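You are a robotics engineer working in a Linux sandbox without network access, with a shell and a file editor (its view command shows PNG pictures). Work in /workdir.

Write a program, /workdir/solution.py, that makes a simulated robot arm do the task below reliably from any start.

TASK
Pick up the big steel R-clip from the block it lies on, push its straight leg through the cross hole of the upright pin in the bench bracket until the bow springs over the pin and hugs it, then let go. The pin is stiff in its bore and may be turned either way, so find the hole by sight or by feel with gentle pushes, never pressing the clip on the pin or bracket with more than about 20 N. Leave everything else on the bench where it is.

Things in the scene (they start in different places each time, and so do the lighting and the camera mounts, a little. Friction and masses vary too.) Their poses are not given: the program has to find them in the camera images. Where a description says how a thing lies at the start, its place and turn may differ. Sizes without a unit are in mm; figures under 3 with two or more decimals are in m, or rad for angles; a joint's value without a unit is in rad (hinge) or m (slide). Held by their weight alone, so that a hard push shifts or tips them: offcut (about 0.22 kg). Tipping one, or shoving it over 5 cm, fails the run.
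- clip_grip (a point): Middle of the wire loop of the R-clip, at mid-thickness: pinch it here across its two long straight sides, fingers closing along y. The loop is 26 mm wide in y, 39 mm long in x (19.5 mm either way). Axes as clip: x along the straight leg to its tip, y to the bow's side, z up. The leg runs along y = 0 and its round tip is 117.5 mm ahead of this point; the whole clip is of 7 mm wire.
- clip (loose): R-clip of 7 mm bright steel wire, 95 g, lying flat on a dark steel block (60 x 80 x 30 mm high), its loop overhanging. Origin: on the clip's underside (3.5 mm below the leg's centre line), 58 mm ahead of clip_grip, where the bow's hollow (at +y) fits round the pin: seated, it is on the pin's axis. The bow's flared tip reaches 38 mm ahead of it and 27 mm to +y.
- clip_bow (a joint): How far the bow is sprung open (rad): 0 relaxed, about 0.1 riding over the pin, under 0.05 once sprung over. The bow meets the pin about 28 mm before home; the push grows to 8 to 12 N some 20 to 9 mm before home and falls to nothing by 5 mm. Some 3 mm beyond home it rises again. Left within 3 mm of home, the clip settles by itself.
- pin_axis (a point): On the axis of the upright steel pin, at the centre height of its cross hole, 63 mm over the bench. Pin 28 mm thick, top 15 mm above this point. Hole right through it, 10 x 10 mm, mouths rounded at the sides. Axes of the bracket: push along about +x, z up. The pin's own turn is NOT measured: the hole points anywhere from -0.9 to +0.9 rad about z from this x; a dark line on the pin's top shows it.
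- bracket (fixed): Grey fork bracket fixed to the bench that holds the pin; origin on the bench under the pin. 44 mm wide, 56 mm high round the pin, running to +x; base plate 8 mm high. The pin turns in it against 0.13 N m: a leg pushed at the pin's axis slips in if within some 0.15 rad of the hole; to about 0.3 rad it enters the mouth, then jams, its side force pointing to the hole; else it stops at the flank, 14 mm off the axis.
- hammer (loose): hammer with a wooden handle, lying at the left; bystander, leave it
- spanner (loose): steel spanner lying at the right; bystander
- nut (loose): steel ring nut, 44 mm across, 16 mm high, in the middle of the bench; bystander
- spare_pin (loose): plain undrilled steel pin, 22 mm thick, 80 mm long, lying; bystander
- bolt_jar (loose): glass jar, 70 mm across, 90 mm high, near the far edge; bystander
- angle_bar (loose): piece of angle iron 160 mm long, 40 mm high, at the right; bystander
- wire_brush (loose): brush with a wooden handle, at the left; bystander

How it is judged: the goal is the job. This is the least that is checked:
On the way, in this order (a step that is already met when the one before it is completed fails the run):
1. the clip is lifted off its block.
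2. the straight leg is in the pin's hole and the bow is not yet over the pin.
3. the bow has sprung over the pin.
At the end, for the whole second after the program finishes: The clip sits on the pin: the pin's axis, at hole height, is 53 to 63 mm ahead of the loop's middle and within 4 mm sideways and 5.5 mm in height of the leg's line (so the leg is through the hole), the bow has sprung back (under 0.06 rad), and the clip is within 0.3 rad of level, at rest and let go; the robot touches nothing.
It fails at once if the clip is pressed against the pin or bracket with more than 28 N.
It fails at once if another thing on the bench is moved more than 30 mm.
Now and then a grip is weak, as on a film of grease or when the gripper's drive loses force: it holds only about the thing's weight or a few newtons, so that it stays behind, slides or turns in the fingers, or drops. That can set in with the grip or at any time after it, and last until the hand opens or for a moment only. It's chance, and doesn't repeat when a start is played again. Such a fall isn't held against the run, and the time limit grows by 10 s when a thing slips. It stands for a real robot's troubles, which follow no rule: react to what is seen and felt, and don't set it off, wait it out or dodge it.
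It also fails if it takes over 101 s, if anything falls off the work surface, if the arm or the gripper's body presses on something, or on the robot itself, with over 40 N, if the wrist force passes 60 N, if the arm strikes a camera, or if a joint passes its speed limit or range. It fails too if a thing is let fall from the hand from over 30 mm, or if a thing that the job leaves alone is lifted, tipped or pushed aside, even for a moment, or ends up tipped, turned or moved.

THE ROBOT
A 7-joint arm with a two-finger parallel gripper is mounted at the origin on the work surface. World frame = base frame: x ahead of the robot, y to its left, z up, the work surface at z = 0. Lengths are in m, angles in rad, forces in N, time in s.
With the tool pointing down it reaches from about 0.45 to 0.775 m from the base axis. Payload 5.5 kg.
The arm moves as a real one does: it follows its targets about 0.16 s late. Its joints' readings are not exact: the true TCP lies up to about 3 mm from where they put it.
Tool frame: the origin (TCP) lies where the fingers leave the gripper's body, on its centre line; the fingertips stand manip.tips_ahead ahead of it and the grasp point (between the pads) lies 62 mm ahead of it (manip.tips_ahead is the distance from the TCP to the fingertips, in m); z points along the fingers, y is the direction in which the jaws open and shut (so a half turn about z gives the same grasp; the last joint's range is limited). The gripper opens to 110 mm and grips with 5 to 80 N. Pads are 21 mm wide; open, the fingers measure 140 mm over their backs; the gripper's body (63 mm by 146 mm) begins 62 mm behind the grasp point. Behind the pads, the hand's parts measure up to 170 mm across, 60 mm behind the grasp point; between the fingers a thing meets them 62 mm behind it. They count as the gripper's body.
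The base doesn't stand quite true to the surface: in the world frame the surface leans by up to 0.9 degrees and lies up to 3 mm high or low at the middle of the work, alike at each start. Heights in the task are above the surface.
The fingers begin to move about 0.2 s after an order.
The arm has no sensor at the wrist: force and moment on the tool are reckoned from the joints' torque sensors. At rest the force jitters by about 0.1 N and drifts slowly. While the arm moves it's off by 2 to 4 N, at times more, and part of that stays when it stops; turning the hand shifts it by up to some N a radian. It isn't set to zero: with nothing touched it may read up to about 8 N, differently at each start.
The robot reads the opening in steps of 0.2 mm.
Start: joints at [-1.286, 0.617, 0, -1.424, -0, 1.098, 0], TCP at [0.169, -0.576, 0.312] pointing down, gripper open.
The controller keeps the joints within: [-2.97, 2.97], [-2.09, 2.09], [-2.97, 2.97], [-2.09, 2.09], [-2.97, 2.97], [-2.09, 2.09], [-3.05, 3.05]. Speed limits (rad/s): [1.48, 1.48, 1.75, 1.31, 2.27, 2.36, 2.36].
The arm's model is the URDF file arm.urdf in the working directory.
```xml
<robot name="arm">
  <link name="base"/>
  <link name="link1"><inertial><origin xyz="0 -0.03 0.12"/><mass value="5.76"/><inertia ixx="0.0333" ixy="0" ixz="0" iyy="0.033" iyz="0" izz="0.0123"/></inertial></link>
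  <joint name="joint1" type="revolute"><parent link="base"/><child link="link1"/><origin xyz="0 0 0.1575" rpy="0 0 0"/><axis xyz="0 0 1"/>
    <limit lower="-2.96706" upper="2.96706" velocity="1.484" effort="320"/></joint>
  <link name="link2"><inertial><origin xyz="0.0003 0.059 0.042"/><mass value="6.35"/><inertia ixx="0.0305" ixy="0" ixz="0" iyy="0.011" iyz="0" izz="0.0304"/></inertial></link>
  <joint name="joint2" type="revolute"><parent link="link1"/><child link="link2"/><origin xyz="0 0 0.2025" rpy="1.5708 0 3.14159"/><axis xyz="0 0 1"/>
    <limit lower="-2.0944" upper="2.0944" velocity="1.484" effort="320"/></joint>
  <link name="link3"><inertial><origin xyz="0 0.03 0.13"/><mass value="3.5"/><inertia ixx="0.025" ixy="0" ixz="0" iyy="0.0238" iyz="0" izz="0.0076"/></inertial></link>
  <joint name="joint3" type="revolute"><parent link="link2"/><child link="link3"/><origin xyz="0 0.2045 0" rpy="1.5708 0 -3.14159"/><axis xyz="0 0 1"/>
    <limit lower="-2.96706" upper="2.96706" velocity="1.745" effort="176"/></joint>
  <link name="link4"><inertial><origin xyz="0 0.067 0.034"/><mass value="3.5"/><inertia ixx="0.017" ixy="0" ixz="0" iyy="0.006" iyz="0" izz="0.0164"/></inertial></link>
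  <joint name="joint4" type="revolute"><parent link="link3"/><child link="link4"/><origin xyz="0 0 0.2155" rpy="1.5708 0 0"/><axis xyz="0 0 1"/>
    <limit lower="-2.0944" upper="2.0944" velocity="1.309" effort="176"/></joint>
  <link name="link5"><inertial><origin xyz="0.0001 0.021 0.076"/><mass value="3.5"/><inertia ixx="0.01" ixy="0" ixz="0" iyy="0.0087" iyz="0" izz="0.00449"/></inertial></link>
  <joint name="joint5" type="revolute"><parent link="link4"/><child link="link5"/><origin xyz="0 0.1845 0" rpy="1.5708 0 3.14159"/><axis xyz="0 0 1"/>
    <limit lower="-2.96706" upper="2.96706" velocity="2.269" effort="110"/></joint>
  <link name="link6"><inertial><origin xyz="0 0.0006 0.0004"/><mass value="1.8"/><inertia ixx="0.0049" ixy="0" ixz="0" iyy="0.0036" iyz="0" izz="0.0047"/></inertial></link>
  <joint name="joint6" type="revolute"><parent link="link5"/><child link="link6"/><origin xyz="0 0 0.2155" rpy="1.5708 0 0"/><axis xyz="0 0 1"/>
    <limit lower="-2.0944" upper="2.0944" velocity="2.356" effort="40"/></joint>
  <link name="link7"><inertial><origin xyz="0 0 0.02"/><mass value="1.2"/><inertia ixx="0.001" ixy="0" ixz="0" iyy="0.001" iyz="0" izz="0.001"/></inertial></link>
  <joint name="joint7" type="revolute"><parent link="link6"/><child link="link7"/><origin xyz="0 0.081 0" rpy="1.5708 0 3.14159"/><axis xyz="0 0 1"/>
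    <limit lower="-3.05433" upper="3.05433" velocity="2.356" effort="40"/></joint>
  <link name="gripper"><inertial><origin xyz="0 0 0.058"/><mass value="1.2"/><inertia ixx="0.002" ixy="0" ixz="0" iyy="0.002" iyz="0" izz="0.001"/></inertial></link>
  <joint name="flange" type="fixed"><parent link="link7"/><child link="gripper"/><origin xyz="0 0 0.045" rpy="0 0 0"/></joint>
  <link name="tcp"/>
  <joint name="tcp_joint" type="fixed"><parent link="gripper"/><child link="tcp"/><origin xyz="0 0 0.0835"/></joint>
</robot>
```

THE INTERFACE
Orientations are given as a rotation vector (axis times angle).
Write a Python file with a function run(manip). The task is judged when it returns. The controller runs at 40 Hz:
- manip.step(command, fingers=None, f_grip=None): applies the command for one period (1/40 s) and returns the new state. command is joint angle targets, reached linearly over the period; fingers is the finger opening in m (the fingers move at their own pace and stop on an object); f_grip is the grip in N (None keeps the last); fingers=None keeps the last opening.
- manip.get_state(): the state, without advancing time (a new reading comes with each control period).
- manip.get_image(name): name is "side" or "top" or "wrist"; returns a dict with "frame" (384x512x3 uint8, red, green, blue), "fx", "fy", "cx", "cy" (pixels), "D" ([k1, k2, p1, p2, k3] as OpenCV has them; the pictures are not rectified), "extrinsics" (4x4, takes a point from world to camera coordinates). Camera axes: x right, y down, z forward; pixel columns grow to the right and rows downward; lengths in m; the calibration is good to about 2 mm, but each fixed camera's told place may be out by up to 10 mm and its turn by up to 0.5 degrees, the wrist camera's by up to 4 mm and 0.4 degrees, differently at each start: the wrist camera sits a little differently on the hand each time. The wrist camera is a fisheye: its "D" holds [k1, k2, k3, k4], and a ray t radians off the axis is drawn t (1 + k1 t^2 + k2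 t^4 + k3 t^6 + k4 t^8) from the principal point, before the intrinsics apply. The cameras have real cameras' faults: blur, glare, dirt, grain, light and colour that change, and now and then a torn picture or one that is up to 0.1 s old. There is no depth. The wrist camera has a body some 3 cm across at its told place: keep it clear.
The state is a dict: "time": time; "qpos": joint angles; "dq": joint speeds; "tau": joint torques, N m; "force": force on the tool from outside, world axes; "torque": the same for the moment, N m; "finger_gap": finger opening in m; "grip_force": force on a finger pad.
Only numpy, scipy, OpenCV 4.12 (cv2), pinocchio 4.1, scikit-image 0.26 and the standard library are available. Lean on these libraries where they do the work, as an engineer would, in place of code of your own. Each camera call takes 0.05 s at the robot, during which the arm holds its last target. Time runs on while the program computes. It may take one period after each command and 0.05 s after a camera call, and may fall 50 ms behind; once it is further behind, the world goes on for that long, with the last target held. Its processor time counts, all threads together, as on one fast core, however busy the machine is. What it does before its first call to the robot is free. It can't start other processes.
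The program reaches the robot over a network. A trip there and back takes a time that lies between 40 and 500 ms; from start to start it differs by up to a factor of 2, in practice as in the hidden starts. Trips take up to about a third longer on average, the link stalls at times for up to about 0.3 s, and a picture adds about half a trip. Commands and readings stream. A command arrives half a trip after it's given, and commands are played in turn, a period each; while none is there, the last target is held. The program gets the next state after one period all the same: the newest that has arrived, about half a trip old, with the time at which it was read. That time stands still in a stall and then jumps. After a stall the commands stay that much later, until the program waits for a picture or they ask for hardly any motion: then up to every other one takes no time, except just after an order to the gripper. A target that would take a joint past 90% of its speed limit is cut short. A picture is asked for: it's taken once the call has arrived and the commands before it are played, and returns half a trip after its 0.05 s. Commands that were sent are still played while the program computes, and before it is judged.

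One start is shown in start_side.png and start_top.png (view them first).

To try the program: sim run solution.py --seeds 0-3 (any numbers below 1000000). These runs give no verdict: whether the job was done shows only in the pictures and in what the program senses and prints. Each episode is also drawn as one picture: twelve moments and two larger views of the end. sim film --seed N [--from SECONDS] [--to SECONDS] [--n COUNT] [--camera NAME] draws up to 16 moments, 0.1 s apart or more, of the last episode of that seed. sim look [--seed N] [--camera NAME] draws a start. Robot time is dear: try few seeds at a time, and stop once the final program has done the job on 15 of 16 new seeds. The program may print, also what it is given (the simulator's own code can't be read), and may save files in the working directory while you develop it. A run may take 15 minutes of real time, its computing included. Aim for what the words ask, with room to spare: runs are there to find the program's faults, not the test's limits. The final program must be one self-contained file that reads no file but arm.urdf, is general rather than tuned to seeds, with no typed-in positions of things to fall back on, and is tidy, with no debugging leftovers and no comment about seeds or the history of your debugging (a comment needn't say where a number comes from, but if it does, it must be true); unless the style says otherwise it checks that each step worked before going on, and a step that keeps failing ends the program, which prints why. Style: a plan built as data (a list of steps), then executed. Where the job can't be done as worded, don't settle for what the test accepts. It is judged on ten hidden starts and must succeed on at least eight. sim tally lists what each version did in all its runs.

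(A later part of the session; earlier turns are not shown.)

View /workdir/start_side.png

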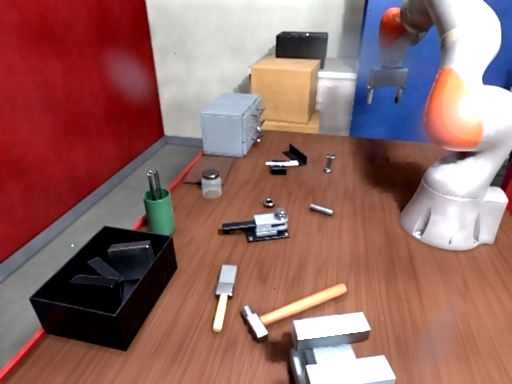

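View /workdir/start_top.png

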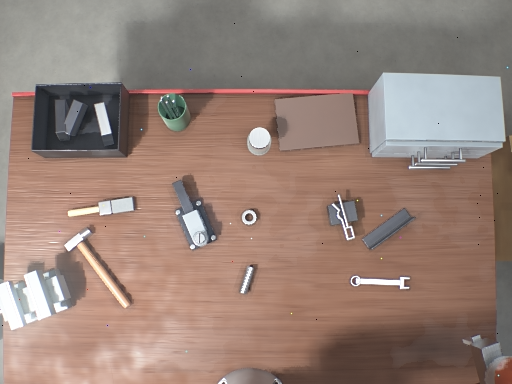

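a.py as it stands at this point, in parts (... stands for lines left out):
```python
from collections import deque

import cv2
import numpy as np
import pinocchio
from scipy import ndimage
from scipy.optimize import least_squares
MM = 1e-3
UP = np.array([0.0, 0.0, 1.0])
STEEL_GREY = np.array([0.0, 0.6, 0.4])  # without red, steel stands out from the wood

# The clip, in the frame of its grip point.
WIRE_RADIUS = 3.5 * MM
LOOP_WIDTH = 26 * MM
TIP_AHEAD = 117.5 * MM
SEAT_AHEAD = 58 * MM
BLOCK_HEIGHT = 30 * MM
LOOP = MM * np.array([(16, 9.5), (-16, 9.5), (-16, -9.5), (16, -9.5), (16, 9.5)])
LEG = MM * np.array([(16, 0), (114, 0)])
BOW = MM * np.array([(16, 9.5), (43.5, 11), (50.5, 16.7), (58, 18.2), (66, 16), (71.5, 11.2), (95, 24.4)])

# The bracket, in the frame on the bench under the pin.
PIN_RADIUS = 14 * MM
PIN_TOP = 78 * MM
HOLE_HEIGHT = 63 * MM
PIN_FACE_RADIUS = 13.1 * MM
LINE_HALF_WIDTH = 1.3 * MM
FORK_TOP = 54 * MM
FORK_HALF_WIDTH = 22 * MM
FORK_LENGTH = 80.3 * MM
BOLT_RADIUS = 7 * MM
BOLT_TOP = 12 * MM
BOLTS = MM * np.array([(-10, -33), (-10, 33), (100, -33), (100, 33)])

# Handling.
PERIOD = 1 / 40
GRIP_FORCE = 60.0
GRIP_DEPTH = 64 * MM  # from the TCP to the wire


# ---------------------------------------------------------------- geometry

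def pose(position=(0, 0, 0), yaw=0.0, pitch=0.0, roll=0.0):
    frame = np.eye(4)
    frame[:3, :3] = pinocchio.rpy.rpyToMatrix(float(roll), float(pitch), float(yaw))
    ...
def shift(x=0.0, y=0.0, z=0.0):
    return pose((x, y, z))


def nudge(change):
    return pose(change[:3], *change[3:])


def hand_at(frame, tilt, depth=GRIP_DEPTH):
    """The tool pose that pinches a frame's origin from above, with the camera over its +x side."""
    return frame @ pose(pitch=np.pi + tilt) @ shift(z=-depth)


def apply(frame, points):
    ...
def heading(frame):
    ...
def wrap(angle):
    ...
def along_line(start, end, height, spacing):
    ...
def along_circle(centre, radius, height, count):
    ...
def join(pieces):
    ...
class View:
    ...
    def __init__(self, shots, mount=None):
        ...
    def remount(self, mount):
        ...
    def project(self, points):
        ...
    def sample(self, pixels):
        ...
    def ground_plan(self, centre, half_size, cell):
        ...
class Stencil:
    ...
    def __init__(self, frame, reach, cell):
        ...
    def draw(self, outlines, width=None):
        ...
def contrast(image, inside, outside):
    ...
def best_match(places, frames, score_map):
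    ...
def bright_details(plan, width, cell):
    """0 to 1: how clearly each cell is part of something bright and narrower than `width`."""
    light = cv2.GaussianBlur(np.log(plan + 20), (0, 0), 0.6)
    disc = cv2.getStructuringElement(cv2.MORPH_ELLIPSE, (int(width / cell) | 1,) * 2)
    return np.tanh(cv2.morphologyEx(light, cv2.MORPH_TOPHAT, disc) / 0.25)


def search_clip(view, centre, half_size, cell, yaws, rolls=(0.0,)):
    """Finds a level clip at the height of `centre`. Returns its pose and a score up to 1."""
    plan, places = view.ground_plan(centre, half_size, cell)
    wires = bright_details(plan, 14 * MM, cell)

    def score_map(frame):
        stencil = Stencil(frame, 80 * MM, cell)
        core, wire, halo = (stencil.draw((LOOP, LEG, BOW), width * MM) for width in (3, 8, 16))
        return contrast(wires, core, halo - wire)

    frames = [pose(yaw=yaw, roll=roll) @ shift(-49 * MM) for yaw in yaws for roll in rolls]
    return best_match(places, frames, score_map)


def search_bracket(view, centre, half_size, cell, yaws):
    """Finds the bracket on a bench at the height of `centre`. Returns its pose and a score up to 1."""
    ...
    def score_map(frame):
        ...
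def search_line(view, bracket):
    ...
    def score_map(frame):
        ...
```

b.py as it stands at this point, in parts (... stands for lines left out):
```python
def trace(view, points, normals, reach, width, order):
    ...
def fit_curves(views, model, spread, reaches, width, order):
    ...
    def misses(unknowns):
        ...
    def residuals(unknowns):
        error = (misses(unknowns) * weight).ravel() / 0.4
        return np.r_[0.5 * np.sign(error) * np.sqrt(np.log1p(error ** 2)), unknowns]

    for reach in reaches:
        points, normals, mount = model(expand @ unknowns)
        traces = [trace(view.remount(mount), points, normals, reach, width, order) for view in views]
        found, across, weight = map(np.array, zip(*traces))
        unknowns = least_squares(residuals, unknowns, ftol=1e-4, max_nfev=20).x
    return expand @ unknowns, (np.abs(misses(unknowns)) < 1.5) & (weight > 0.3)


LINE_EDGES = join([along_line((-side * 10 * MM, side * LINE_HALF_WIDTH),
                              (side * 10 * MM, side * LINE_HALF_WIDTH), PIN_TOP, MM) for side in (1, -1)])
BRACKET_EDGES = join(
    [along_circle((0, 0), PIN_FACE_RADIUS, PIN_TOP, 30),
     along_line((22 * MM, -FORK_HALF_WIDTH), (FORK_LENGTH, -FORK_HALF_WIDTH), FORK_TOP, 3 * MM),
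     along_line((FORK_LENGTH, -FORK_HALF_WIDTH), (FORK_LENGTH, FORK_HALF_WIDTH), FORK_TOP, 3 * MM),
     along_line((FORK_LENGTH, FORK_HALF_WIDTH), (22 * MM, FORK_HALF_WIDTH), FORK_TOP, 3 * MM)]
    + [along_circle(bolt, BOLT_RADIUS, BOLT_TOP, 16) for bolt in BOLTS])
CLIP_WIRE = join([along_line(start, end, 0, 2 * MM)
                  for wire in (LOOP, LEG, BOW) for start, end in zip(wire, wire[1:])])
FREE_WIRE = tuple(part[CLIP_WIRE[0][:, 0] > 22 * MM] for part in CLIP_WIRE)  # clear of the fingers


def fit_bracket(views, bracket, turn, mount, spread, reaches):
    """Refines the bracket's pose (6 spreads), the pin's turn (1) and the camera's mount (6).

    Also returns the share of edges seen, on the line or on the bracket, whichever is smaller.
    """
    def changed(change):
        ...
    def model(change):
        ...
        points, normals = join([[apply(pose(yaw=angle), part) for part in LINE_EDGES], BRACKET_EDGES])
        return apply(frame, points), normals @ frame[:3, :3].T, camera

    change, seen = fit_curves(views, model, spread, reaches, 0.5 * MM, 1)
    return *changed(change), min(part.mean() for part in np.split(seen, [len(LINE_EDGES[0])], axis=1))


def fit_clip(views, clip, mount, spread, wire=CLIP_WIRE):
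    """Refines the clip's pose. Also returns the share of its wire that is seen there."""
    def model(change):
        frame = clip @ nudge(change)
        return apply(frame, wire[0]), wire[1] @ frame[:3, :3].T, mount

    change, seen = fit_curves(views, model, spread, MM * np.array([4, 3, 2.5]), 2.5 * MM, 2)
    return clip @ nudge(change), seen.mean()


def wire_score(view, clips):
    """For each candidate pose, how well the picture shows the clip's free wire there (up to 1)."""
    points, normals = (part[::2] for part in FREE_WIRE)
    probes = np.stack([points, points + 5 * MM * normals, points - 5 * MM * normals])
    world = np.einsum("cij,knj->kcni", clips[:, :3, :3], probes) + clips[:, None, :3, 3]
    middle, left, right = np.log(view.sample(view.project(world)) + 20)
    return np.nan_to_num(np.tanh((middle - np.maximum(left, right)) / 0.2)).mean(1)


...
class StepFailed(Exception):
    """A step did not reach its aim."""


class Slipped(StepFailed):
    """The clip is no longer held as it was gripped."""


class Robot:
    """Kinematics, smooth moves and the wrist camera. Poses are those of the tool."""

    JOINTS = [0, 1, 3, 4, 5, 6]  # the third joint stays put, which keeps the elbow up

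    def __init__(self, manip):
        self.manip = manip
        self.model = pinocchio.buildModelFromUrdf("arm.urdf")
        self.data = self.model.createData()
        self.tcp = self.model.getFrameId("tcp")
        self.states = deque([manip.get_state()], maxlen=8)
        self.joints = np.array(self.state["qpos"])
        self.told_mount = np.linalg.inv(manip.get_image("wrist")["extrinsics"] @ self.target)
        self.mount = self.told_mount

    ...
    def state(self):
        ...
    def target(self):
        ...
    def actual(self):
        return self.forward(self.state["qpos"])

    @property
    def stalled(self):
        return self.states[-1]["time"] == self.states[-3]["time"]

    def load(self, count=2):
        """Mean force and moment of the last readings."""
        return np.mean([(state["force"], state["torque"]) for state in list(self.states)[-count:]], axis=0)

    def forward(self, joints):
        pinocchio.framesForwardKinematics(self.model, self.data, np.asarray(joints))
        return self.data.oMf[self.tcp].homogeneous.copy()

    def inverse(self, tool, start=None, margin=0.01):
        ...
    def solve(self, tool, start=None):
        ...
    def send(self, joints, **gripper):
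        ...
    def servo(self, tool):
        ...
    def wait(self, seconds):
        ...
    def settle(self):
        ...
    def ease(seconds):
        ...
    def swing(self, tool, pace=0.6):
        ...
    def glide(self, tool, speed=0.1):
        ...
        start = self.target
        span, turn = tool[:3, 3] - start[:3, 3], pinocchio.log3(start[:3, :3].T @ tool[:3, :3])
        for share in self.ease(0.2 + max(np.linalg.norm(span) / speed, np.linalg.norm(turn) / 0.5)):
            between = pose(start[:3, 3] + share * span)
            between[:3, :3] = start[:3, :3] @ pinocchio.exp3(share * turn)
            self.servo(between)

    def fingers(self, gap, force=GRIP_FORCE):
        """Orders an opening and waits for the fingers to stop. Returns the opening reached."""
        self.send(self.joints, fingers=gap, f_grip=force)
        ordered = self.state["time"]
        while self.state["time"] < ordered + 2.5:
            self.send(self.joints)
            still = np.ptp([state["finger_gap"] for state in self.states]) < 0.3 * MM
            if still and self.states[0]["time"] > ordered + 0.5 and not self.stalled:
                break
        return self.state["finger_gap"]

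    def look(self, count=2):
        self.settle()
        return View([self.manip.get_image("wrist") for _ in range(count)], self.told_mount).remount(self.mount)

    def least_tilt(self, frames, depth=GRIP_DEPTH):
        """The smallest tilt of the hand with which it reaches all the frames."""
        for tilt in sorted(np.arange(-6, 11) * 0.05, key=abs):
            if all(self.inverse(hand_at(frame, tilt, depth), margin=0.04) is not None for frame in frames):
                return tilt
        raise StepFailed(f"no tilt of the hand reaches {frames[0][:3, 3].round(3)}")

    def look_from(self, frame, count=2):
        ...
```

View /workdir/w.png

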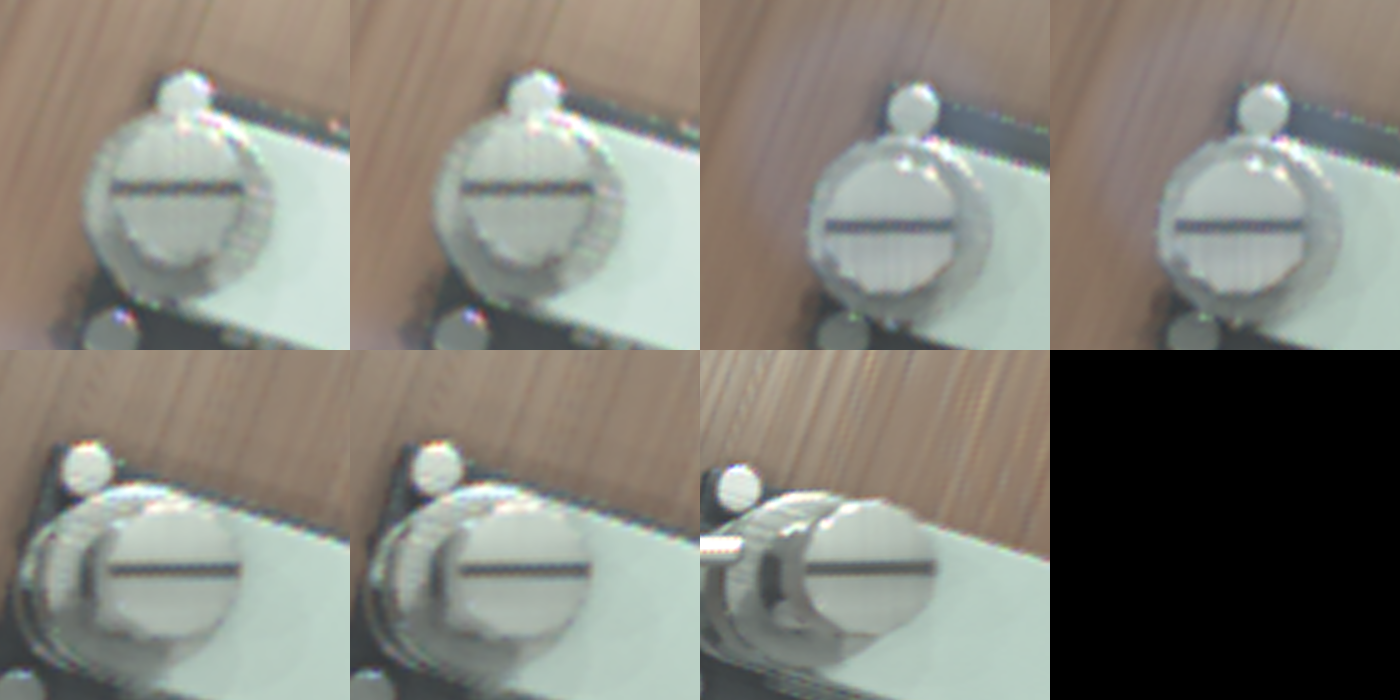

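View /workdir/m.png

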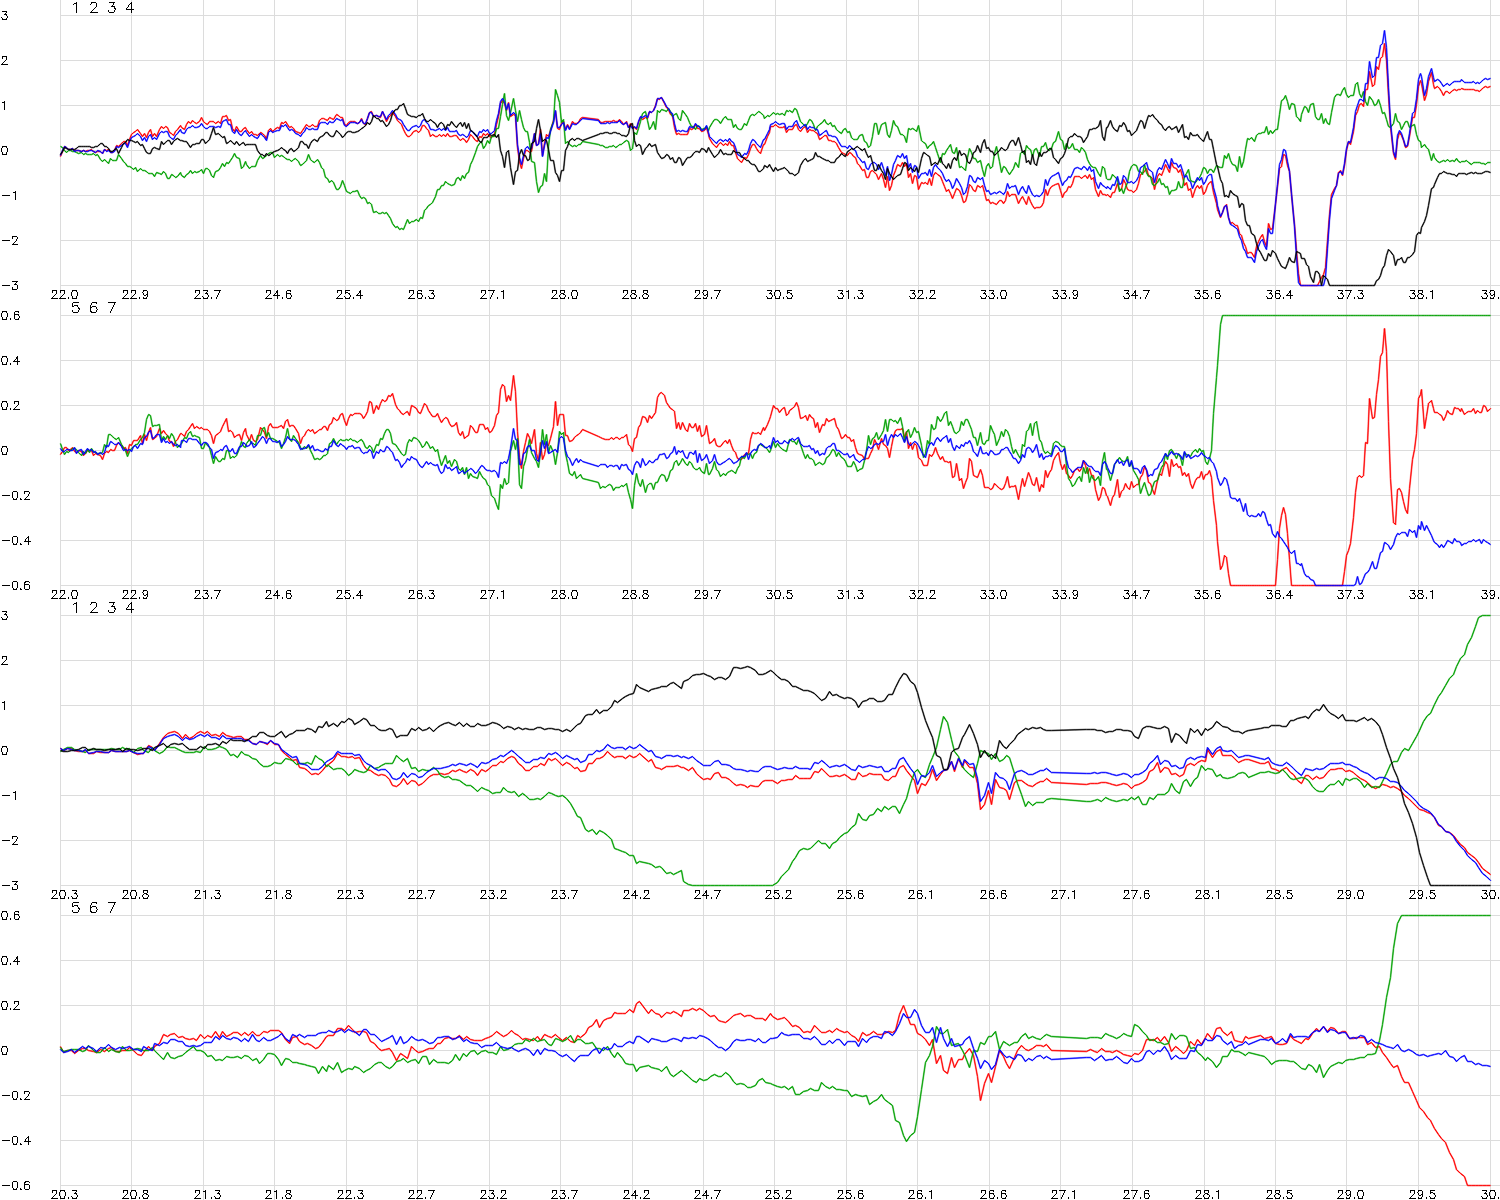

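```bash
cd /workdir; python - <<'E'
s=open('a.py').read()
s='''"""Picks an R-clip off its block and pushes it through the cross hole of an upright pin.

The top camera finds the clip and the bracket roughly. Wrist pictures of the bracket from three
sides then give the pin, the direction of its hole and the wrist camera's true place on the hand.
The clip is pushed along the hole under a force limit, and its place in the fingers is checked by
sight on the way. PLAN lists the steps; REMEDIES lists what replaces them after each kind of failure.
"""

'''+s.replace("import deque","import Counter, deque")
s=s.replace("TIP_AHEAD = 117.5 * MM\n","LEG_LENGTH = 114 * MM  # to the centre of the round tip\n").replace("BLOCK_HEIGHT = 30 * MM","ON_BLOCK = 30 * MM + WIRE_RADIUS  # height over the bench")
s=s.replace("GRIP_DEPTH = 64 * MM  # from the TCP to the wire\n","""HINGE_GRIP_FORCE = 8.0  # holds the clip but lets it turn between the pads
GRIP_DEPTH = 64 * MM  # from the TCP to the wire
OPEN_GAP = 50 * MM
CARRY_HEIGHT = 0.205  # a clip hanging from the fingers still clears the pin
ENTRY_FORCE_LIMIT = 6.0
PUSH_FORCE_LIMIT = 17.0
REACH_CENTRE, REACH_HALF_SIZE = np.array([0.6, 0.0, 0.0]), (0.28, 0.52)  # the area that is searched
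MAX_FAILURES = 3  # of any one step

# Stations of the grip point along the hole, measured from the pin's axis.
STAND_OFF = -144 * MM
TIP_OVER_PIN = -120 * MM
TIP_IN_HOLE = -125 * MM
BOW_NEAR_PIN = -91 * MM
""")
s=s.replace("def wrap(",'''def pitch_of(frame):
    """How far a frame's x axis is turned down about its y axis."""
    return np.arctan2(-frame[2, 0], frame[2, 2])


def wrap(''')
open('a.py','w').write(s)

s=open('b.py').read()
s=s.replace('''FREE_WIRE = tuple(part[CLIP_WIRE[0][:, 0] > 22 * MM] for part in CLIP_WIRE)  # clear of the fingers
''','''FREE_WIRE = tuple(part[CLIP_WIRE[0][:, 0] > 22 * MM] for part in CLIP_WIRE)  # clear of the fingers
REAR_WIRE = tuple(part[CLIP_WIRE[0][:, 0] < 34 * MM] for part in CLIP_WIRE)  # clear of the bracket
''')
s=s.replace('''def fit_clip(''','''def reconcile(views, sightings, mount):
    """Shifts the camera's mount so that the views agree on a point. Returns the point and the mount."""
    rows = [np.c_[np.eye(3), -view.hand[:3, :3]] for view in views] + [0.1 * np.eye(6)[3:]]
    solution = np.linalg.lstsq(np.vstack(rows), np.r_[np.ravel(sightings), 0, 0, 0], rcond=None)[0]
    return solution[:3], pose(solution[3:]) @ mount


def fit_clip(''')
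a=s.index('def wire_score');b=s.index('class Robot')
s=s[:a]+'''def wire_score(view, clips, wire):
    """For each candidate pose of the clip, how clearly this part of its wire shows there (-1 to 1)."""
    clips, (points, normals) = np.asarray(clips), wire
    probes = np.stack([points, points + 5 * MM * normals, points - 5 * MM * normals])
    world = np.einsum("cij,knj->kcni", clips[:, :3, :3], probes) + clips[:, None, :3, 3]
    middle, left, right = np.log(view.sample(view.project(world)) + 20)
    return np.nan_to_num(np.tanh((middle - np.maximum(left, right)) / 0.4)).mean(1)


def search_slide(view, clip, slides):
    """Which of the slides along its leg puts the clip's loop where the picture shows it."""
    clips = [clip @ shift(slide) for slide in slides]

    def shows(start, end):
        return wire_score(view, clips, along_line(MM * np.array(start), MM * np.array(end), 0, MM))

    ends = shows((16, -10), (16, -4)) + shows((-16, -7), (-16, 7)).clip(0)
    leg = shows((21, 0), (35, 0)).clip(0) - shows((-10, 0), (10, 0)).clip(0)
    return slides[np.argmax(ndimage.gaussian_filter1d(ends + leg, 2))]


# ---------------------------------------------------------------- failures

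class StepFailed(Exception):
    """A step did not reach its aim. The subclasses say what state that leaves things in."""


class NotFound(StepFailed):
    """The hand is empty, and a thing is not where it was thought to be."""


class NotGripped(StepFailed):
    """The hand is open and the clip is still on its block."""


class Slipped(StepFailed):
    """The clip is off the pin and has moved in the fingers."""


class Dropped(StepFailed):
    """The clip is neither in the fingers nor in its place on the block."""


class Blocked(StepFailed):
    """The leg did not enter the hole and has been drawn back."""


class NotSeated(StepFailed):
    """The leg is in the hole but the clip is not home."""


# ---------------------------------------------------------------- the robot

'''+s[b:]
s=s.replace('''    def load(self, count=2):
        """Mean force and moment of the last readings."""
        return np.mean([(state["force"], state["torque"]) for state in list(self.states)[-count:]], axis=0)
''','''    def force(self, count=2):
        return np.mean([state["force"] for state in list(self.states)[-count:]], axis=0)
''')
s=s.replace("deque([manip.get_state()], maxlen=8)","deque([manip.get_state()] * 8, maxlen=8)")
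s=s.replace('''    def fingers(''','''    def rise(self, height):
        """Moves straight up until the pads are at least at this height."""
        climb = height - apply(self.target, GRIP_DEPTH * UP)[2]
        if climb > 0:
            self.glide(shift(z=climb) @ self.target, 0.15)

    def tare(self):
        self.settle()
        self.wait(0.1)
        return self.force(5)

    def push(self, span, speed, zero, limit, record=None):
        """Moves by `span` unless the force, less `zero`, passes the limit. Says whether it arrived.

        Force across the motion counts half. It stands still while no fresh readings come in.
        """
        start, length = self.target, np.linalg.norm(span)
        direction, travelled = span / max(length, 1e-9), 0.0
        while travelled < length:
            force = self.force() - zero
            against = -force @ direction
            reached = (self.actual - start)[:3, 3] @ direction
            if record is not None:
                record.append((reached, against))
            if np.hypot(against, 0.5 * np.linalg.norm(force + against * direction)) > limit:
                self.servo(pose((reached - 0.5 * MM) * direction) @ start)
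                return False
            if not self.stalled:
                travelled = min(length, travelled + speed * PERIOD)
            self.servo(pose(travelled * direction) @ start)
        return True

    def fingers(''')
s=s.replace("def least_tilt(self, frames, depth=GRIP_DEPTH)","def least_tilt(self, frames)").replace("hand_at(frame, tilt, depth)","hand_at(frame, tilt)")
open('b.py','w').write(s)
s=open('a.py').read().replace("def hand_at(frame, tilt, depth=GRIP_DEPTH)","def hand_at(frame, tilt)").replace("shift(z=-depth)","shift(z=-GRIP_DEPTH)")
open('a.py','w').write(s)
E
cat > c.py <<'E'
# ---------------------------------------------------------------- the job

class Job:
    """What is known about the scene, and the steps that act on it."""

    def __init__(self, robot):
        self.robot = robot
        self.bracket = None  # pose on the bench under the pin
        self.turn = 0.0  # of the hole from the bracket's x
        self.clip = None  # pose of the grip point where the clip last lay, z up
        self.flip = np.eye(4)  # from that frame to the clip's own: a half turn if it lies upside down
        self.rest = None  # the clip's pose on the block when first measured
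        self.tilt = 0.0  # of the hand, about the line on which the jaws close
        self.held = None  # the clip's pose in the tool frame
        self.zero = None  # force reading before the clip touches the pin

    # Helpers.

    @property
    def hole(self):
        return self.bracket @ pose(HOLE_HEIGHT * UP, self.turn)

    @property
    def gripping(self):
        return abs(self.robot.state["finger_gap"] - LOOP_WIDTH) < 4 * MM

    @property
    def station(self):
        """Where along the hole the held clip is ordered to be."""
        return (np.linalg.inv(self.hole) @ self.robot.target @ self.held)[0, 3]

    def tool_for(self, clip):
        return clip @ np.linalg.inv(self.held)

    def lying(self, frame, height):
        """The frame laid level with the bench, at a height over it."""
        local = np.linalg.inv(self.bracket) @ frame
        return self.bracket @ pose((*local[:2, 3], height), heading(local))

    def fit_clip(self, views, clip, spread, wire=CLIP_WIRE):
        found, seen = fit_clip(views, clip @ self.flip, self.robot.mount, spread, wire)
        return found @ self.flip, seen

    def close_on(self, clip):
        self.robot.fingers(0.0)
        self.held = np.linalg.inv(self.robot.target) @ clip

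    def check_hold(self):
        """Fails unless the clip sits in the fingers as it was gripped. Returns the view."""
        for count in (1, 3):
            view = self.robot.look(count)
            if self.robot.state["finger_gap"] < 4 * MM:
                raise Dropped("the fingers are empty")
            expected = view.hand @ self.held
            found, seen = self.fit_clip([view], expected, [5 * MM, MM, 0, 0.01, 0.08, 0], FREE_WIRE)
            moved = np.linalg.inv(expected) @ found
            if self.gripping and seen > 0.6 and abs(moved[0, 3]) < 3.5 * MM and abs(pitch_of(moved)) < 0.09:
                return view
        raise Slipped("the clip has moved in the fingers")

    def see_on_pin(self, expected):
        """The pose of the clip with its leg in the hole, found by its loop."""
        for count in (1, 3):
            view = self.robot.look(count)
            slide = search_slide(view, expected @ self.flip, np.arange(-24, 8, 0.5) * MM)
            spread = [2 * MM, 2 * MM, 2 * MM, 0.03, 0, 0]
            found, seen = self.fit_clip([view], expected @ shift(slide), spread, REAR_WIRE)
            if seen > 0.35 and (count > 1 or abs(slide) < 3 * MM):
                return found
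        raise Dropped("the clip is not seen on the pin")

    def advance(self, station, speed, limit):
        return self.robot.push((station - self.station) * self.hole[:3, 0], speed, self.zero, limit)

    def withdraw(self):
        self.robot.glide(self.tool_for(self.hole @ shift(STAND_OFF)), 0.04)

    def locate_both(self, view):
        self.bracket, _ = search_bracket(view, REACH_CENTRE, REACH_HALF_SIZE, 3 * MM, np.arange(-1.4, 1.4, 0.08))
        self.clip, _ = search_clip(view, REACH_CENTRE + ON_BLOCK * UP, REACH_HALF_SIZE, 2.5 * MM,
                                   np.arange(-1.7, 1.7, 0.06))

    # Steps of the plan.

    def survey(self):
        """Rough poses from the top camera; the close looks that follow confirm them."""
        self.robot.send(self.robot.joints, fingers=OPEN_GAP)
        self.locate_both(View([self.robot.manip.get_image("top") for _ in range(3)]))

    def measure_pin(self):
        robot, views, tops = self.robot, [], []
        robot.mount = robot.told_mount

        def sight(yaw, back, height):
            view = robot.look_from(pose(self.bracket[:3, 3], yaw) @ shift(-back, 0, height))
            half_size, yaws = (0.1, np.arange(-2, 3)) if views else (0.14, np.arange(-8, 9))
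            found, score = search_bracket(view, apply(self.bracket, (45 * MM, 0, 0)), (half_size,) * 2,
                                          1.5 * MM, heading(self.bracket) + 0.025 * yaws)
            if score < 0.2:
                raise NotFound("the wrist camera does not see the bracket")
            self.bracket, self.turn = search_line(view, found)
            views.append(view)
            tops.append(apply(self.bracket, PIN_TOP * UP))
            return self.turn

        bearing = np.arctan2(self.bracket[1, 3], self.bracket[0, 3])
        turns = [sight(bearing - 0.9, 0.05, 0.15), sight(bearing + 0.9, 0.06, 0.125)]
        top, mount = reconcile(views, tops, robot.mount)
        spread = [0.02, 0.02, 0.01, 0.1, 0.005, 0.005, 0.2] + [2.5 * MM] * 3 + [0.004] * 3
        self.bracket, self.turn, mount, _ = fit_bracket(
            views, pose(top - tops[-1]) @ self.bracket, np.mean(turns), mount, spread, MM * np.array([5, 4, 3]))
        views.append(robot.look_from(pose(self.bracket[:3, 3], heading(self.hole)) @ shift(-0.13, 0, 0.12)))
        self.bracket, self.turn, mount, seen = fit_bracket(
            views, self.bracket, self.turn, mount, spread, MM * np.array([4, 3, 2, 1.5]))
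        if seen < 0.6:
            raise NotFound(f"only {seen:.0%} of the edges of the bracket or of the pin's line are seen")
        robot.mount = mount

    def measure_clip(self):
        robot = self.robot
        robot.rise(0.11)
        clip = self.lying(self.clip, ON_BLOCK)
        views = [robot.look_from(clip @ shift(z=0.09))]
        clip, score = search_clip(views[0], apply(clip, (49 * MM, 0, 0)), (0.12, 0.12), 1.2 * MM,
                                  heading(clip) + np.arange(-0.25, 0.25, 0.025), [self.flip])
        clip, seen = self.fit_clip(views, self.lying(clip, ON_BLOCK), [0.01, 0.01, 0, 0.1, 0, 0])
        if score < 0.3 or seen < 0.7:
            raise (NotFound if self.rest is None else Dropped)("the clip is not seen on its block")
        stations = [shift(STAND_OFF), shift(STAND_OFF, 0, CARRY_HEIGHT - HOLE_HEIGHT), shift(-SEAT_AHEAD)]
        self.tilt = robot.least_tilt([clip, clip @ shift(z=CARRY_HEIGHT - ON_BLOCK)]
                                     + [self.hole @ station for station in stations])
        robot.glide(hand_at(clip @ shift(z=22 * MM), self.tilt))
        views.append(robot.look())
        self.clip, _ = self.fit_clip(views, clip, [0.01, 0.01, 0.5 * MM, 0.1, 0, 0])
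        if self.rest is None:
            self.rest = self.clip

    def grip(self):
        robot = self.robot
        robot.glide(hand_at(self.clip @ shift(z=18 * MM), self.tilt))
        if not robot.push(-18 * MM * self.clip[:3, 2], 0.015, robot.tare(), 8.0):
            raise Dropped("the fingers met something beside the loop")
        self.close_on(self.clip)
        if not self.gripping:
            robot.fingers(OPEN_GAP)
            raise NotGripped("the fingers did not close on the loop")

    def lift(self):
        robot, start = self.robot, self.robot.target
        robot.glide(shift(z=18 * MM) @ start, 0.05)
        try:
            self.check_hold()
        except (Slipped, Dropped) as failure:
            if self.gripping:
                robot.push(-18 * MM * UP, 0.015, robot.tare(), 6.0)
            robot.fingers(OPEN_GAP)
            raise NotGripped("the clip did not come up level") from failure
        robot.rise(CARRY_HEIGHT)
        self.check_hold()

    def carry(self):
        self.robot.swing(self.tool_for(self.hole @ shift(STAND_OFF, 0, CARRY_HEIGHT - HOLE_HEIGHT)), 0.5)
        self.check_hold()
        self.robot.glide(self.tool_for(self.hole @ shift(STAND_OFF, 0, 0.06)))
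        self.check_hold()

    def aim(self):
        robot = self.robot
        robot.glide(self.tool_for(self.hole @ shift(STAND_OFF)), 0.08)
        spread = [MM, MM, 0, 0.005, 0, 0, 0.1] + [0] * 6
        bracket, turn, _, seen = fit_bracket(
            [self.check_hold()], self.bracket, self.turn, robot.mount, spread, MM * np.array([2.5, 1.5]))
        if seen > 0.4:
            self.bracket, self.turn = bracket, turn
            robot.glide(self.tool_for(self.hole @ shift(STAND_OFF)))

    def thread(self):
        self.zero = self.robot.tare()
        entered = self.advance(TIP_IN_HOLE, 4 * MM, ENTRY_FORCE_LIMIT)
        try:
            if entered:
                self.check_hold()
            if not (entered and self.advance(BOW_NEAR_PIN, 12 * MM, ENTRY_FORCE_LIMIT + 3)):
                raise Blocked("the leg does not slide into the hole")
        except (Slipped, Blocked):
            self.withdraw()
            raise

    def press_home(self):
        for short in (18 * MM, 7 * MM, 0.0):
            if self.station > -SEAT_AHEAD - short and short:
                continue
            if not self.advance(-SEAT_AHEAD - short, 7 * MM, PUSH_FORCE_LIMIT):
                self.advance(BOW_NEAR_PIN, 12 * MM, PUSH_FORCE_LIMIT + 6)
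                raise NotSeated("the push grew too hard")
            expected = self.robot.target @ self.held
            slide = (np.linalg.inv(expected) @ self.see_on_pin(expected))[0, 3]
            if slide < -3.5 * MM or not self.gripping:
                self.held = self.held @ shift(slide)
                raise NotSeated(f"the clip slid back {-slide / MM:.0f} mm in the fingers")

    def let_go(self):
        self.robot.fingers(OPEN_GAP)
        clip = self.see_on_pin(self.hole @ pose(pitch=-SAG) @ shift(self.station))
        ahead = (np.linalg.inv(clip) @ self.hole)[0, 3]
        if abs(ahead - SEAT_AHEAD) > 4 * MM:
            self.held = self.held @ shift(-ahead - self.station)
            raise NotSeated(f"the clip rests {(ahead - SEAT_AHEAD) / MM:.0f} mm short of home")
        self.robot.rise(0.13)
        self.robot.settle()

    # Steps that put a failure right.

    def survey_from_hand(self):
        self.robot.rise(0.15)
        self.locate_both(self.robot.look_from(pose(REACH_CENTRE) @ shift(-0.1, 0, 0.3), 3))

    def gauge_tip(self):
        """Finds how far the leg's tip hangs from where it should by resting it on the pin's top."""
        robot, clearance, record = self.robot, 14 * MM, []
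        self.check_hold()
        height = PIN_TOP - HOLE_HEIGHT + WIRE_RADIUS + clearance
        beside, above = (self.tool_for(self.hole @ shift(x, 0, height)) for x in (STAND_OFF, TIP_OVER_PIN))
        robot.glide(beside)
        robot.glide(above)
        missed = robot.push(-(clearance + 12 * MM) * UP, 5 * MM, robot.tare(), 4.5, record)
        robot.glide(above)
        robot.glide(beside)
        if missed:
            raise Slipped("the leg gives way on the pin's top")
        depth, force = np.transpose(record[-75:])
        onset = min(depth[:-3], key=lambda at: np.polyfit((depth - at).clip(0), force, 1, full=True)[1].sum())
        self.held = self.held @ pose(pitch=(clearance - onset) / LEG_LENGTH)

    def regrip_on_pin(self):
        """Lets the clip hang in the hole and takes it afresh."""
        robot = self.robot
        robot.fingers(OPEN_GAP)
        sagging = self.hole @ pose(pitch=-SAG)
        clip = sagging @ shift(self.station)
        tilt = self.tilt + SAG
        robot.glide(hand_at(clip, tilt), 0.05)
        clip = self.see_on_pin(clip)
        local = np.linalg.inv(sagging) @ clip
        clip = sagging @ pose((*local[:2, 3], 0), heading(local))
        robot.glide(hand_at(clip, tilt), 0.05)
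        self.zero = robot.tare()
        self.close_on(clip)
        if not self.gripping:
            raise NotSeated("the fingers did not close on the loop")
        robot.glide(self.tool_for(self.hole @ shift(self.station)), 0.015)

    def find_fallen(self):
        """Looks for the clip, either way up, around the way from the block to the pin."""
        robot = self.robot
        robot.fingers(OPEN_GAP)
        robot.rise(0.15)
        start, end = self.rest[:3, 3], apply(self.hole, (-0.1, 0, 0))
        matches = []
        for place in (robot.target[:3, 3], (start + end) / 2, start, end):
            below = self.lying(pose(place, np.arctan2(place[1], place[0])), 0)
            view = robot.look_from(below @ shift(z=CARRY_HEIGHT))
            matches += [search_clip(view, apply(below, (0.04, 0, height)), (0.26, 0.26), 2.5 * MM,
                                    np.arange(-np.pi, np.pi, 0.07), [np.eye(4), UPSIDE_DOWN])
                        for height in (WIRE_RADIUS, ON_BLOCK)]
            clip, score = max(matches, key=lambda match: match[1])
            if score > 0.55:
                break
        self.flip = np.eye(4) if clip[2, 2] > 0 else UPSIDE_DOWN
        clip = clip @ self.flip
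        middle = apply(clip, (49 * MM, 0, 0))
        over = self.lying(pose(middle, np.arctan2(middle[1], middle[0])), 0.125)
        views = [robot.look_from(over @ shift(-0.065, side)) for side in (-0.04, 0.08)]
        guesses = [clip @ shift(49 * MM) @ pose((x, y, z), 0, pitch) @ shift(-49 * MM) @ self.flip
                   for x in np.arange(-4, 5) * 3 * MM for y in np.arange(-4, 5) * 3 * MM
                   for z in np.arange(-3, 4) * 5 * MM for pitch in np.arange(-3, 4) * 0.15]
        clip = guesses[np.argmax(sum(wire_score(view, guesses, CLIP_WIRE) for view in views))] @ self.flip
        self.clip, seen = self.fit_clip(views, clip, [0.01, 0.01, 0.01, 0.1, 0.2, 0.2])
        if seen < 0.6:
            raise Dropped("the clip is not seen on the bench")

    def pick_up_fallen(self):
        """Feels its way down beside the loop and pinches it with the fingertips."""
        robot = self.robot
        place = self.clip[:3, 3]
        frame = pose(place, heading(self.clip))
        if abs(wrap(heading(frame) - np.arctan2(place[1], place[0]))) > 2.9:
            frame = frame @ pose(yaw=np.pi)
        tilt = robot.least_tilt([frame, frame @ shift(z=CARRY_HEIGHT)])
        robot.send(robot.joints, fingers=LOOP_WIDTH + 14 * MM)
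        robot.swing(hand_at(frame @ shift(z=0.12), tilt))
        robot.glide(hand_at(frame @ shift(z=20 * MM), tilt))
        if not robot.push(-20 * MM * UP, 5 * MM, robot.tare(), 6.0):
            robot.glide(shift(z=0.5 * MM) @ robot.target)
        self.close_on(self.clip)
        if not self.gripping:
            raise Dropped("the fingers did not close on the loop")

    def put_back(self):
        """Lays the clip on its block again, tip first if it hangs from the fingers."""
        robot = self.robot
        robot.rise(CARRY_HEIGHT)
        level = self.rest @ shift(-45 * MM)  # with the tip over the middle of the block
        over = shift(z=CARRY_HEIGHT - ON_BLOCK)
        tilt = robot.least_tilt([level, self.rest @ over, level @ shift(LEG_LENGTH) @ over])
        robot.swing(hand_at(self.rest @ over, tilt), 0.4)
        view = robot.look()
        if robot.state["finger_gap"] < 4 * MM:
            raise Dropped("the fingers are empty")
        holds = [pose((x, 0, z), 0, pitch) for x in np.arange(-8, 6) * 3 * MM
                 for z in np.arange(-4, 2) * 4 * MM for pitch in np.arange(-0.5, 1.75, 0.05)]
        hold = holds[np.argmax(wire_score(view, self.rest @ over @ holds @ self.flip, FREE_WIRE))]
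        droop = max(pitch_of(hold), 0.0)

        def on_arc(angle):
            pivot = LEG_LENGTH * np.array([1 - np.cos(angle), 0, np.sin(angle)])
            return hand_at(level @ pose(pivot - hold[:3, 3]), tilt)

        if droop > 0.15:
            robot.glide(shift(z=12 * MM) @ on_arc(droop))
            zero = robot.tare()
            if not robot.push(-14 * MM * UP, 8 * MM, zero, 3.5):
                robot.fingers(0.0, HINGE_GRIP_FORCE)
            for share in robot.ease(0.8 + 2 * droop):
                robot.servo(on_arc(droop + share * (0.06 - droop)))
                if (robot.force() - zero)[2] > 5 and robot.state["grip_force"] > 2 * HINGE_GRIP_FORCE:
                    robot.fingers(0.0, HINGE_GRIP_FORCE)
        robot.glide(hand_at(self.rest @ pose(9 * MM * UP - hold[:3, 3]), tilt), 0.08)
        robot.push(-12 * MM * UP, 8 * MM, robot.tare(), 4.0)
        robot.fingers(OPEN_GAP)
        self.clip = self.rest


# ---------------------------------------------------------------- the plan

SEAT = [Job.press_home, Job.let_go]
INSERT = [Job.aim, Job.thread, *SEAT]
FETCH_AND_INSERT = [Job.measure_clip, Job.grip, Job.lift, Job.carry, *INSERT]
PLAN = [Job.survey, Job.measure_pin, *FETCH_AND_INSERT]

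REMEDIES = {
    NotFound: [Job.survey_from_hand, Job.measure_pin, *FETCH_AND_INSERT],
    NotGripped: FETCH_AND_INSERT,
    Slipped: [Job.put_back, *FETCH_AND_INSERT],
    Dropped: [Job.find_fallen, Job.pick_up_fallen, Job.put_back, *FETCH_AND_INSERT],
    Blocked: [Job.gauge_tip, *INSERT],
    NotSeated: [Job.regrip_on_pin, *SEAT],
}


def run(manip):
    cv2.setNumThreads(1)
    job = Job(Robot(manip))
    steps, failures = deque(PLAN), Counter()
    while steps:
        step = steps.popleft()
        try:
            step(job)
        except StepFailed as failure:
            failures[step] += 1
            print(f"{job.robot.state['time']:.1f} s: {step.__name__} failed: {failure}")
            if type(failure) not in REMEDIES or failures[step] >= MAX_FAILURES:
                print(f"Giving up at {step.__name__}: {failure}.")
                return
            steps = deque(REMEDIES[type(failure)])
    print(f"{job.robot.state['time']:.1f} s: the clip is seated on the pin and let go.")
E
python - <<'E'
s=open('a.py').read()
s=s.replace("yaws, rolls=(0.0,)):","yaws, flips=(np.eye(4),)):").replace("pose(yaw=yaw, roll=roll) @ shift(-49 * MM) for yaw in yaws for roll in rolls","pose(yaw=yaw) @ flip @ shift(-49 * MM) for yaw in yaws for flip in flips")
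s=s.replace("LOOP = MM","SAG = 0.1  # how far the play in the hole lets the loop hang down\nUPSIDE_DOWN = np.diag([1.0, -1.0, -1.0, 1.0])\nLOOP = MM")
open('a.py','w').write(s)
E
cat a.py b.py c.py > solution.py; rm a.py b.py c.py lib.py
cat >> rec.py <<'E'

_fb=fit_bracket
def fit_bracket(v,b,t,m,*a):
    r=_fb(v,b,t,m,*a)
    if len(v)==3: print(' pin',r[0][:3,3],'n',r[0][:2,2],'turn %.2f seen %.2f'%(r[1],r[3]))
    if len(v)==1: print(' aim',apply(np.linalg.inv(b@pose(yaw=t))@r[0],(0,0,0))[:2]*1000,'%.3f seen %.2f'%(r[1]-t,r[3]))
    return r
_fc=fit_clip
def fit_clip(v,c,m,s,w):
    r=_fc(v,c,m,s,w);d=np.linalg.inv(c)@r[0]
    if w is not REAR_WIRE: print('  %s(%.1f %.1f %.1f p%.2f ty%.1f s%.2f)'%('H' if w is FREE_WIRE else 'C',*(d[:3,3]*1000),pitch_of(d),apply(d,(.114,0,0))[1]*1000,r[1]),end='')
    else: print('  s%.2f'%r[1],end='')
    return r
_sp=Job.see_on_pin
def _see(s,e):
    r=_sp(s,e);print(' P(%.1f %.1f %.1f)'%tuple((np.linalg.inv(e)@r)[:3,3]*1000),end='');return r
Job.see_on_pin=_see
E
cat > x_gauge.py <<'E'
def probe(s):
    h=s.held;s.gauge_tip();print('\n GAUGE tip low by %.1f tilt %.2f'%(pitch_of(np.linalg.inv(h)@s.held)*114,s.tilt), s.rest[:3,3]);s.held=h
PLAN.insert(PLAN.index(Job.aim),probe)
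E
cat solution.py rec.py x_gauge.py > dev.py; sim run dev.py --seeds 2,4,11,13
```

```text
seed 2: ran (51.57 s, 1.12 s of it while the program computed)
  peaks (forces smoothed over 0.04 s; joint_speed as a share of its limit): {'wrist_N': 8.47, 'joint_speed': 0.6}
  printed:
     pin [0.6619 0.0927 0.0038] n [-0.002   0.0001] turn 0.31 seen 0.89
      C(0.1 -0.3 0.0 p-0.00 ty0.0 s0.98)  C(-0.1 0.2 -0.1 p-0.00 ty0.2 s0.97)  H(-0.4 1.4 0.0 p-0.00 ty0.6 s0.99)  H(-0.4 1.8 0.0 p-0.01 ty0.6 s0.99)  H(1.4 0.5 0.0 p-0.03 ty0.7 s1.00)  H(1.2 0.5 0.0 p-0.02 ty0.7 s1.00)  H(1.2 0.5 0.0 p-0.02 ty0.7 s1.00)
     GAUGE tip low by -0.3 tilt 0.00 [ 0.5977 -0.1349  0.0371]
      H(1.1 0.5 0.0 p-0.02 ty0.6 s1.00) aim [-0.4946  0.1271] -0.001 seen 0.82
      H(1.0 0.6 0.0 p-0.01 ty0.6 s1.00)  s0.74 P(-0.2 0.9 -0.6)  s0.74 P(0.1 1.0 -0.8)  s0.74 P(0.0 0.8 -1.0)  s0.86 P(0.8 0.9 -1.0)50.2 s: the clip is seated on the pin and let go.
    saved d/r21326.pkl
seed 4: ran (85.48 s, 1.75 s of it while the program computed)
  peaks (forces smoothed over 0.04 s; joint_speed as a share of its limit): {'wrist_N': 8.32, 'joint_speed': 0.59}
  printed:
     pin [0.7088 0.1215 0.002 ] n [-0.001  -0.0017] turn 0.52 seen 0.88
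      C(0.2 -0.0 0.0 p-0.00 ty1.4 s0.99)  C(-0.3 0.1 -0.1 p0.00 ty0.2 s1.00)  H(-0.1 1.7 0.0 p0.01 ty0.7 s1.00)  H(-0.1 2.0 0.0 p0.01 ty0.8 s1.00)  H(0.2 1.7 -0.0 p0.01 ty1.2 s1.00)  H(0.1 1.7 0.0 p0.01 ty0.9 s1.00)  H(0.1 1.7 0.0 p0.01 ty0.9 s1.00)32.3 s: probe failed: the leg gives way on the pin's top
      C(-0.2 0.5 0.0 p0.00 ty-0.3 s0.99)  C(-0.2 0.0 -0.1 p-0.00 ty0.2 s1.00)  H(0.5 0.9 -0.0 p0.17 ty1.8 s1.00)  H(0.5 1.0 0.0 p0.17 ty1.9 s1.00)50.3 s: lift failed: the clip did not come up level
      C(-0.5 0.4 0.0 p0.00 ty0.4 s0.99)  C(-0.2 0.1 -0.1 p-0.00 ty0.3 s1.00)  H(0.0 1.7 0.0 p0.02 ty0.8 s1.00)  H(0.0 2.0 0.0 p0.01 ty0.8 s1.00)  H(0.4 1.7 0.0 p0.01 ty1.2 s1.00)  H(0.3 1.7 -0.0 p0.01 ty0.9 s1.00)  H(0.3 1.6 -0.0 p0.01 ty0.9 s1.00) aim [-0.638   0.0743] 0.006 seen 0.77
      H(0.2 1.6 0.0 p0.01 ty0.8 s1.00)  s0.61 P(-0.9 2.2 0.7)  s0.56 P(-0.7 2.4 0.6)  s0.56 P(-1.2 2.3 0.3)  s0.79 P(1.4 2.4 -1.6)84.1 s: the clip is seated on the pin and let go.
    saved d/r86626.pkl
seed 11: ran (56.69 s, 1.0 s of it while the program computed)
  peaks (forces smoothed over 0.04 s; joint_speed as a share of its limit): {'wrist_N': 7.9, 'joint_speed': 0.66}
  printed:
     pin [0.464  0.0399 0.0072] n [0.0011 0.0011] turn -0.39 seen 0.88
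      C(0.3 0.8 0.0 p0.00 ty0.1 s0.99)  C(0.1 0.2 -0.1 p0.00 ty0.6 s0.98)  H(-0.7 1.7 0.0 p0.03 ty1.6 s0.99)  H(-0.7 1.8 0.0 p0.01 ty1.4 s0.98)  H(-0.3 2.2 0.0 p0.00 ty1.1 s1.00)  H(-0.4 2.2 0.0 p0.01 ty1.1 s1.00)  H(-0.4 2.2 0.0 p0.01 ty1.1 s1.00)
     GAUGE tip low by -1.0 tilt 0.35 [ 0.636  -0.1245  0.0405]
      H(-0.4 2.2 0.0 p0.00 ty1.2 s1.00) aim [-0.4003  0.3202] -0.003 seen 0.49
      H(-0.3 2.2 -0.0 p0.00 ty1.2 s1.00)  s0.71 P(0.2 3.1 -0.2)  s0.74 P(0.9 3.2 0.0)  s0.73 P(0.5 3.0 -0.2)  s0.67 P(1.3 3.0 -0.8)55.3 s: the clip is seated on the pin and let go.
    saved d/r40962.pkl
seed 13: ran (73.09 s, 1.65 s of it while the program computed)
  peaks (forces smoothed over 0.04 s; joint_speed as a share of its limit): {'wrist_N': 8.35, 'joint_speed': 0.59}
  printed:
     pin [ 0.4874 -0.1066  0.0085] n [-0.0019  0.0036] turn -0.11 seen 0.93
      C(-0.1 0.3 0.0 p0.00 ty0.4 s0.99)  C(-0.2 -0.3 -0.9 p0.00 ty-0.2 s0.99)  H(1.2 0.2 0.0 p-0.02 ty0.1 s0.99)  H(1.0 0.5 0.0 p-0.02 ty0.6 s0.97)  H(1.2 0.6 0.0 p0.01 ty1.2 s0.97)  H(1.1 0.6 0.0 p-0.00 ty0.8 s0.99)  H(1.1 0.6 0.0 p-0.00 ty0.9 s0.99)
     GAUGE tip low by 11.7 tilt 0.30 [0.5179 0.2204 0.0401]
      H(0.9 0.7 0.0 p0.11 ty2.7 s1.00)  H(0.9 0.7 0.0 p0.11 ty2.7 s1.00)29.6 s: aim failed: the clip has moved in the fingers
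      C(0.5 0.2 -0.0 p-0.00 ty0.1 s0.99)  C(-0.2 -0.2 -0.7 p0.00 ty-0.1 s0.99)  H(1.1 0.1 0.0 p-0.02 ty0.1 s0.99)  H(0.8 0.6 0.0 p-0.01 ty0.7 s0.97)  H(1.1 0.5 0.0 p0.01 ty1.2 s0.95)  H(0.9 0.7 0.0 p0.00 ty0.9 s1.00)  H(0.9 0.6 0.0 p-0.00 ty0.8 s0.99) aim [-0.1387  0.1781] 0.007 seen 0.38
      H(0.9 0.5 0.0 p-0.00 ty0.8 s0.98)  s0.80 P(-0.6 2.1 -0.3)  s0.80 P(-0.4 2.2 -0.5)  s0.80 P(-0.7 1.9 -0.7)  s0.73 P(0.9 2.1 -1.6)71.7 s: the clip is seated on the pin and let go.
    saved d/r99792.pkl
seed 2 drawn, picture: /workdir/pics/film_8_2.png
seed 4 drawn, picture: /workdir/pics/film_8_4.png
seed 11 drawn, picture: /workdir/pics/film_8_11.png
seed 13 drawn, picture: /workdir/pics/film_8_13.png
4 run
```

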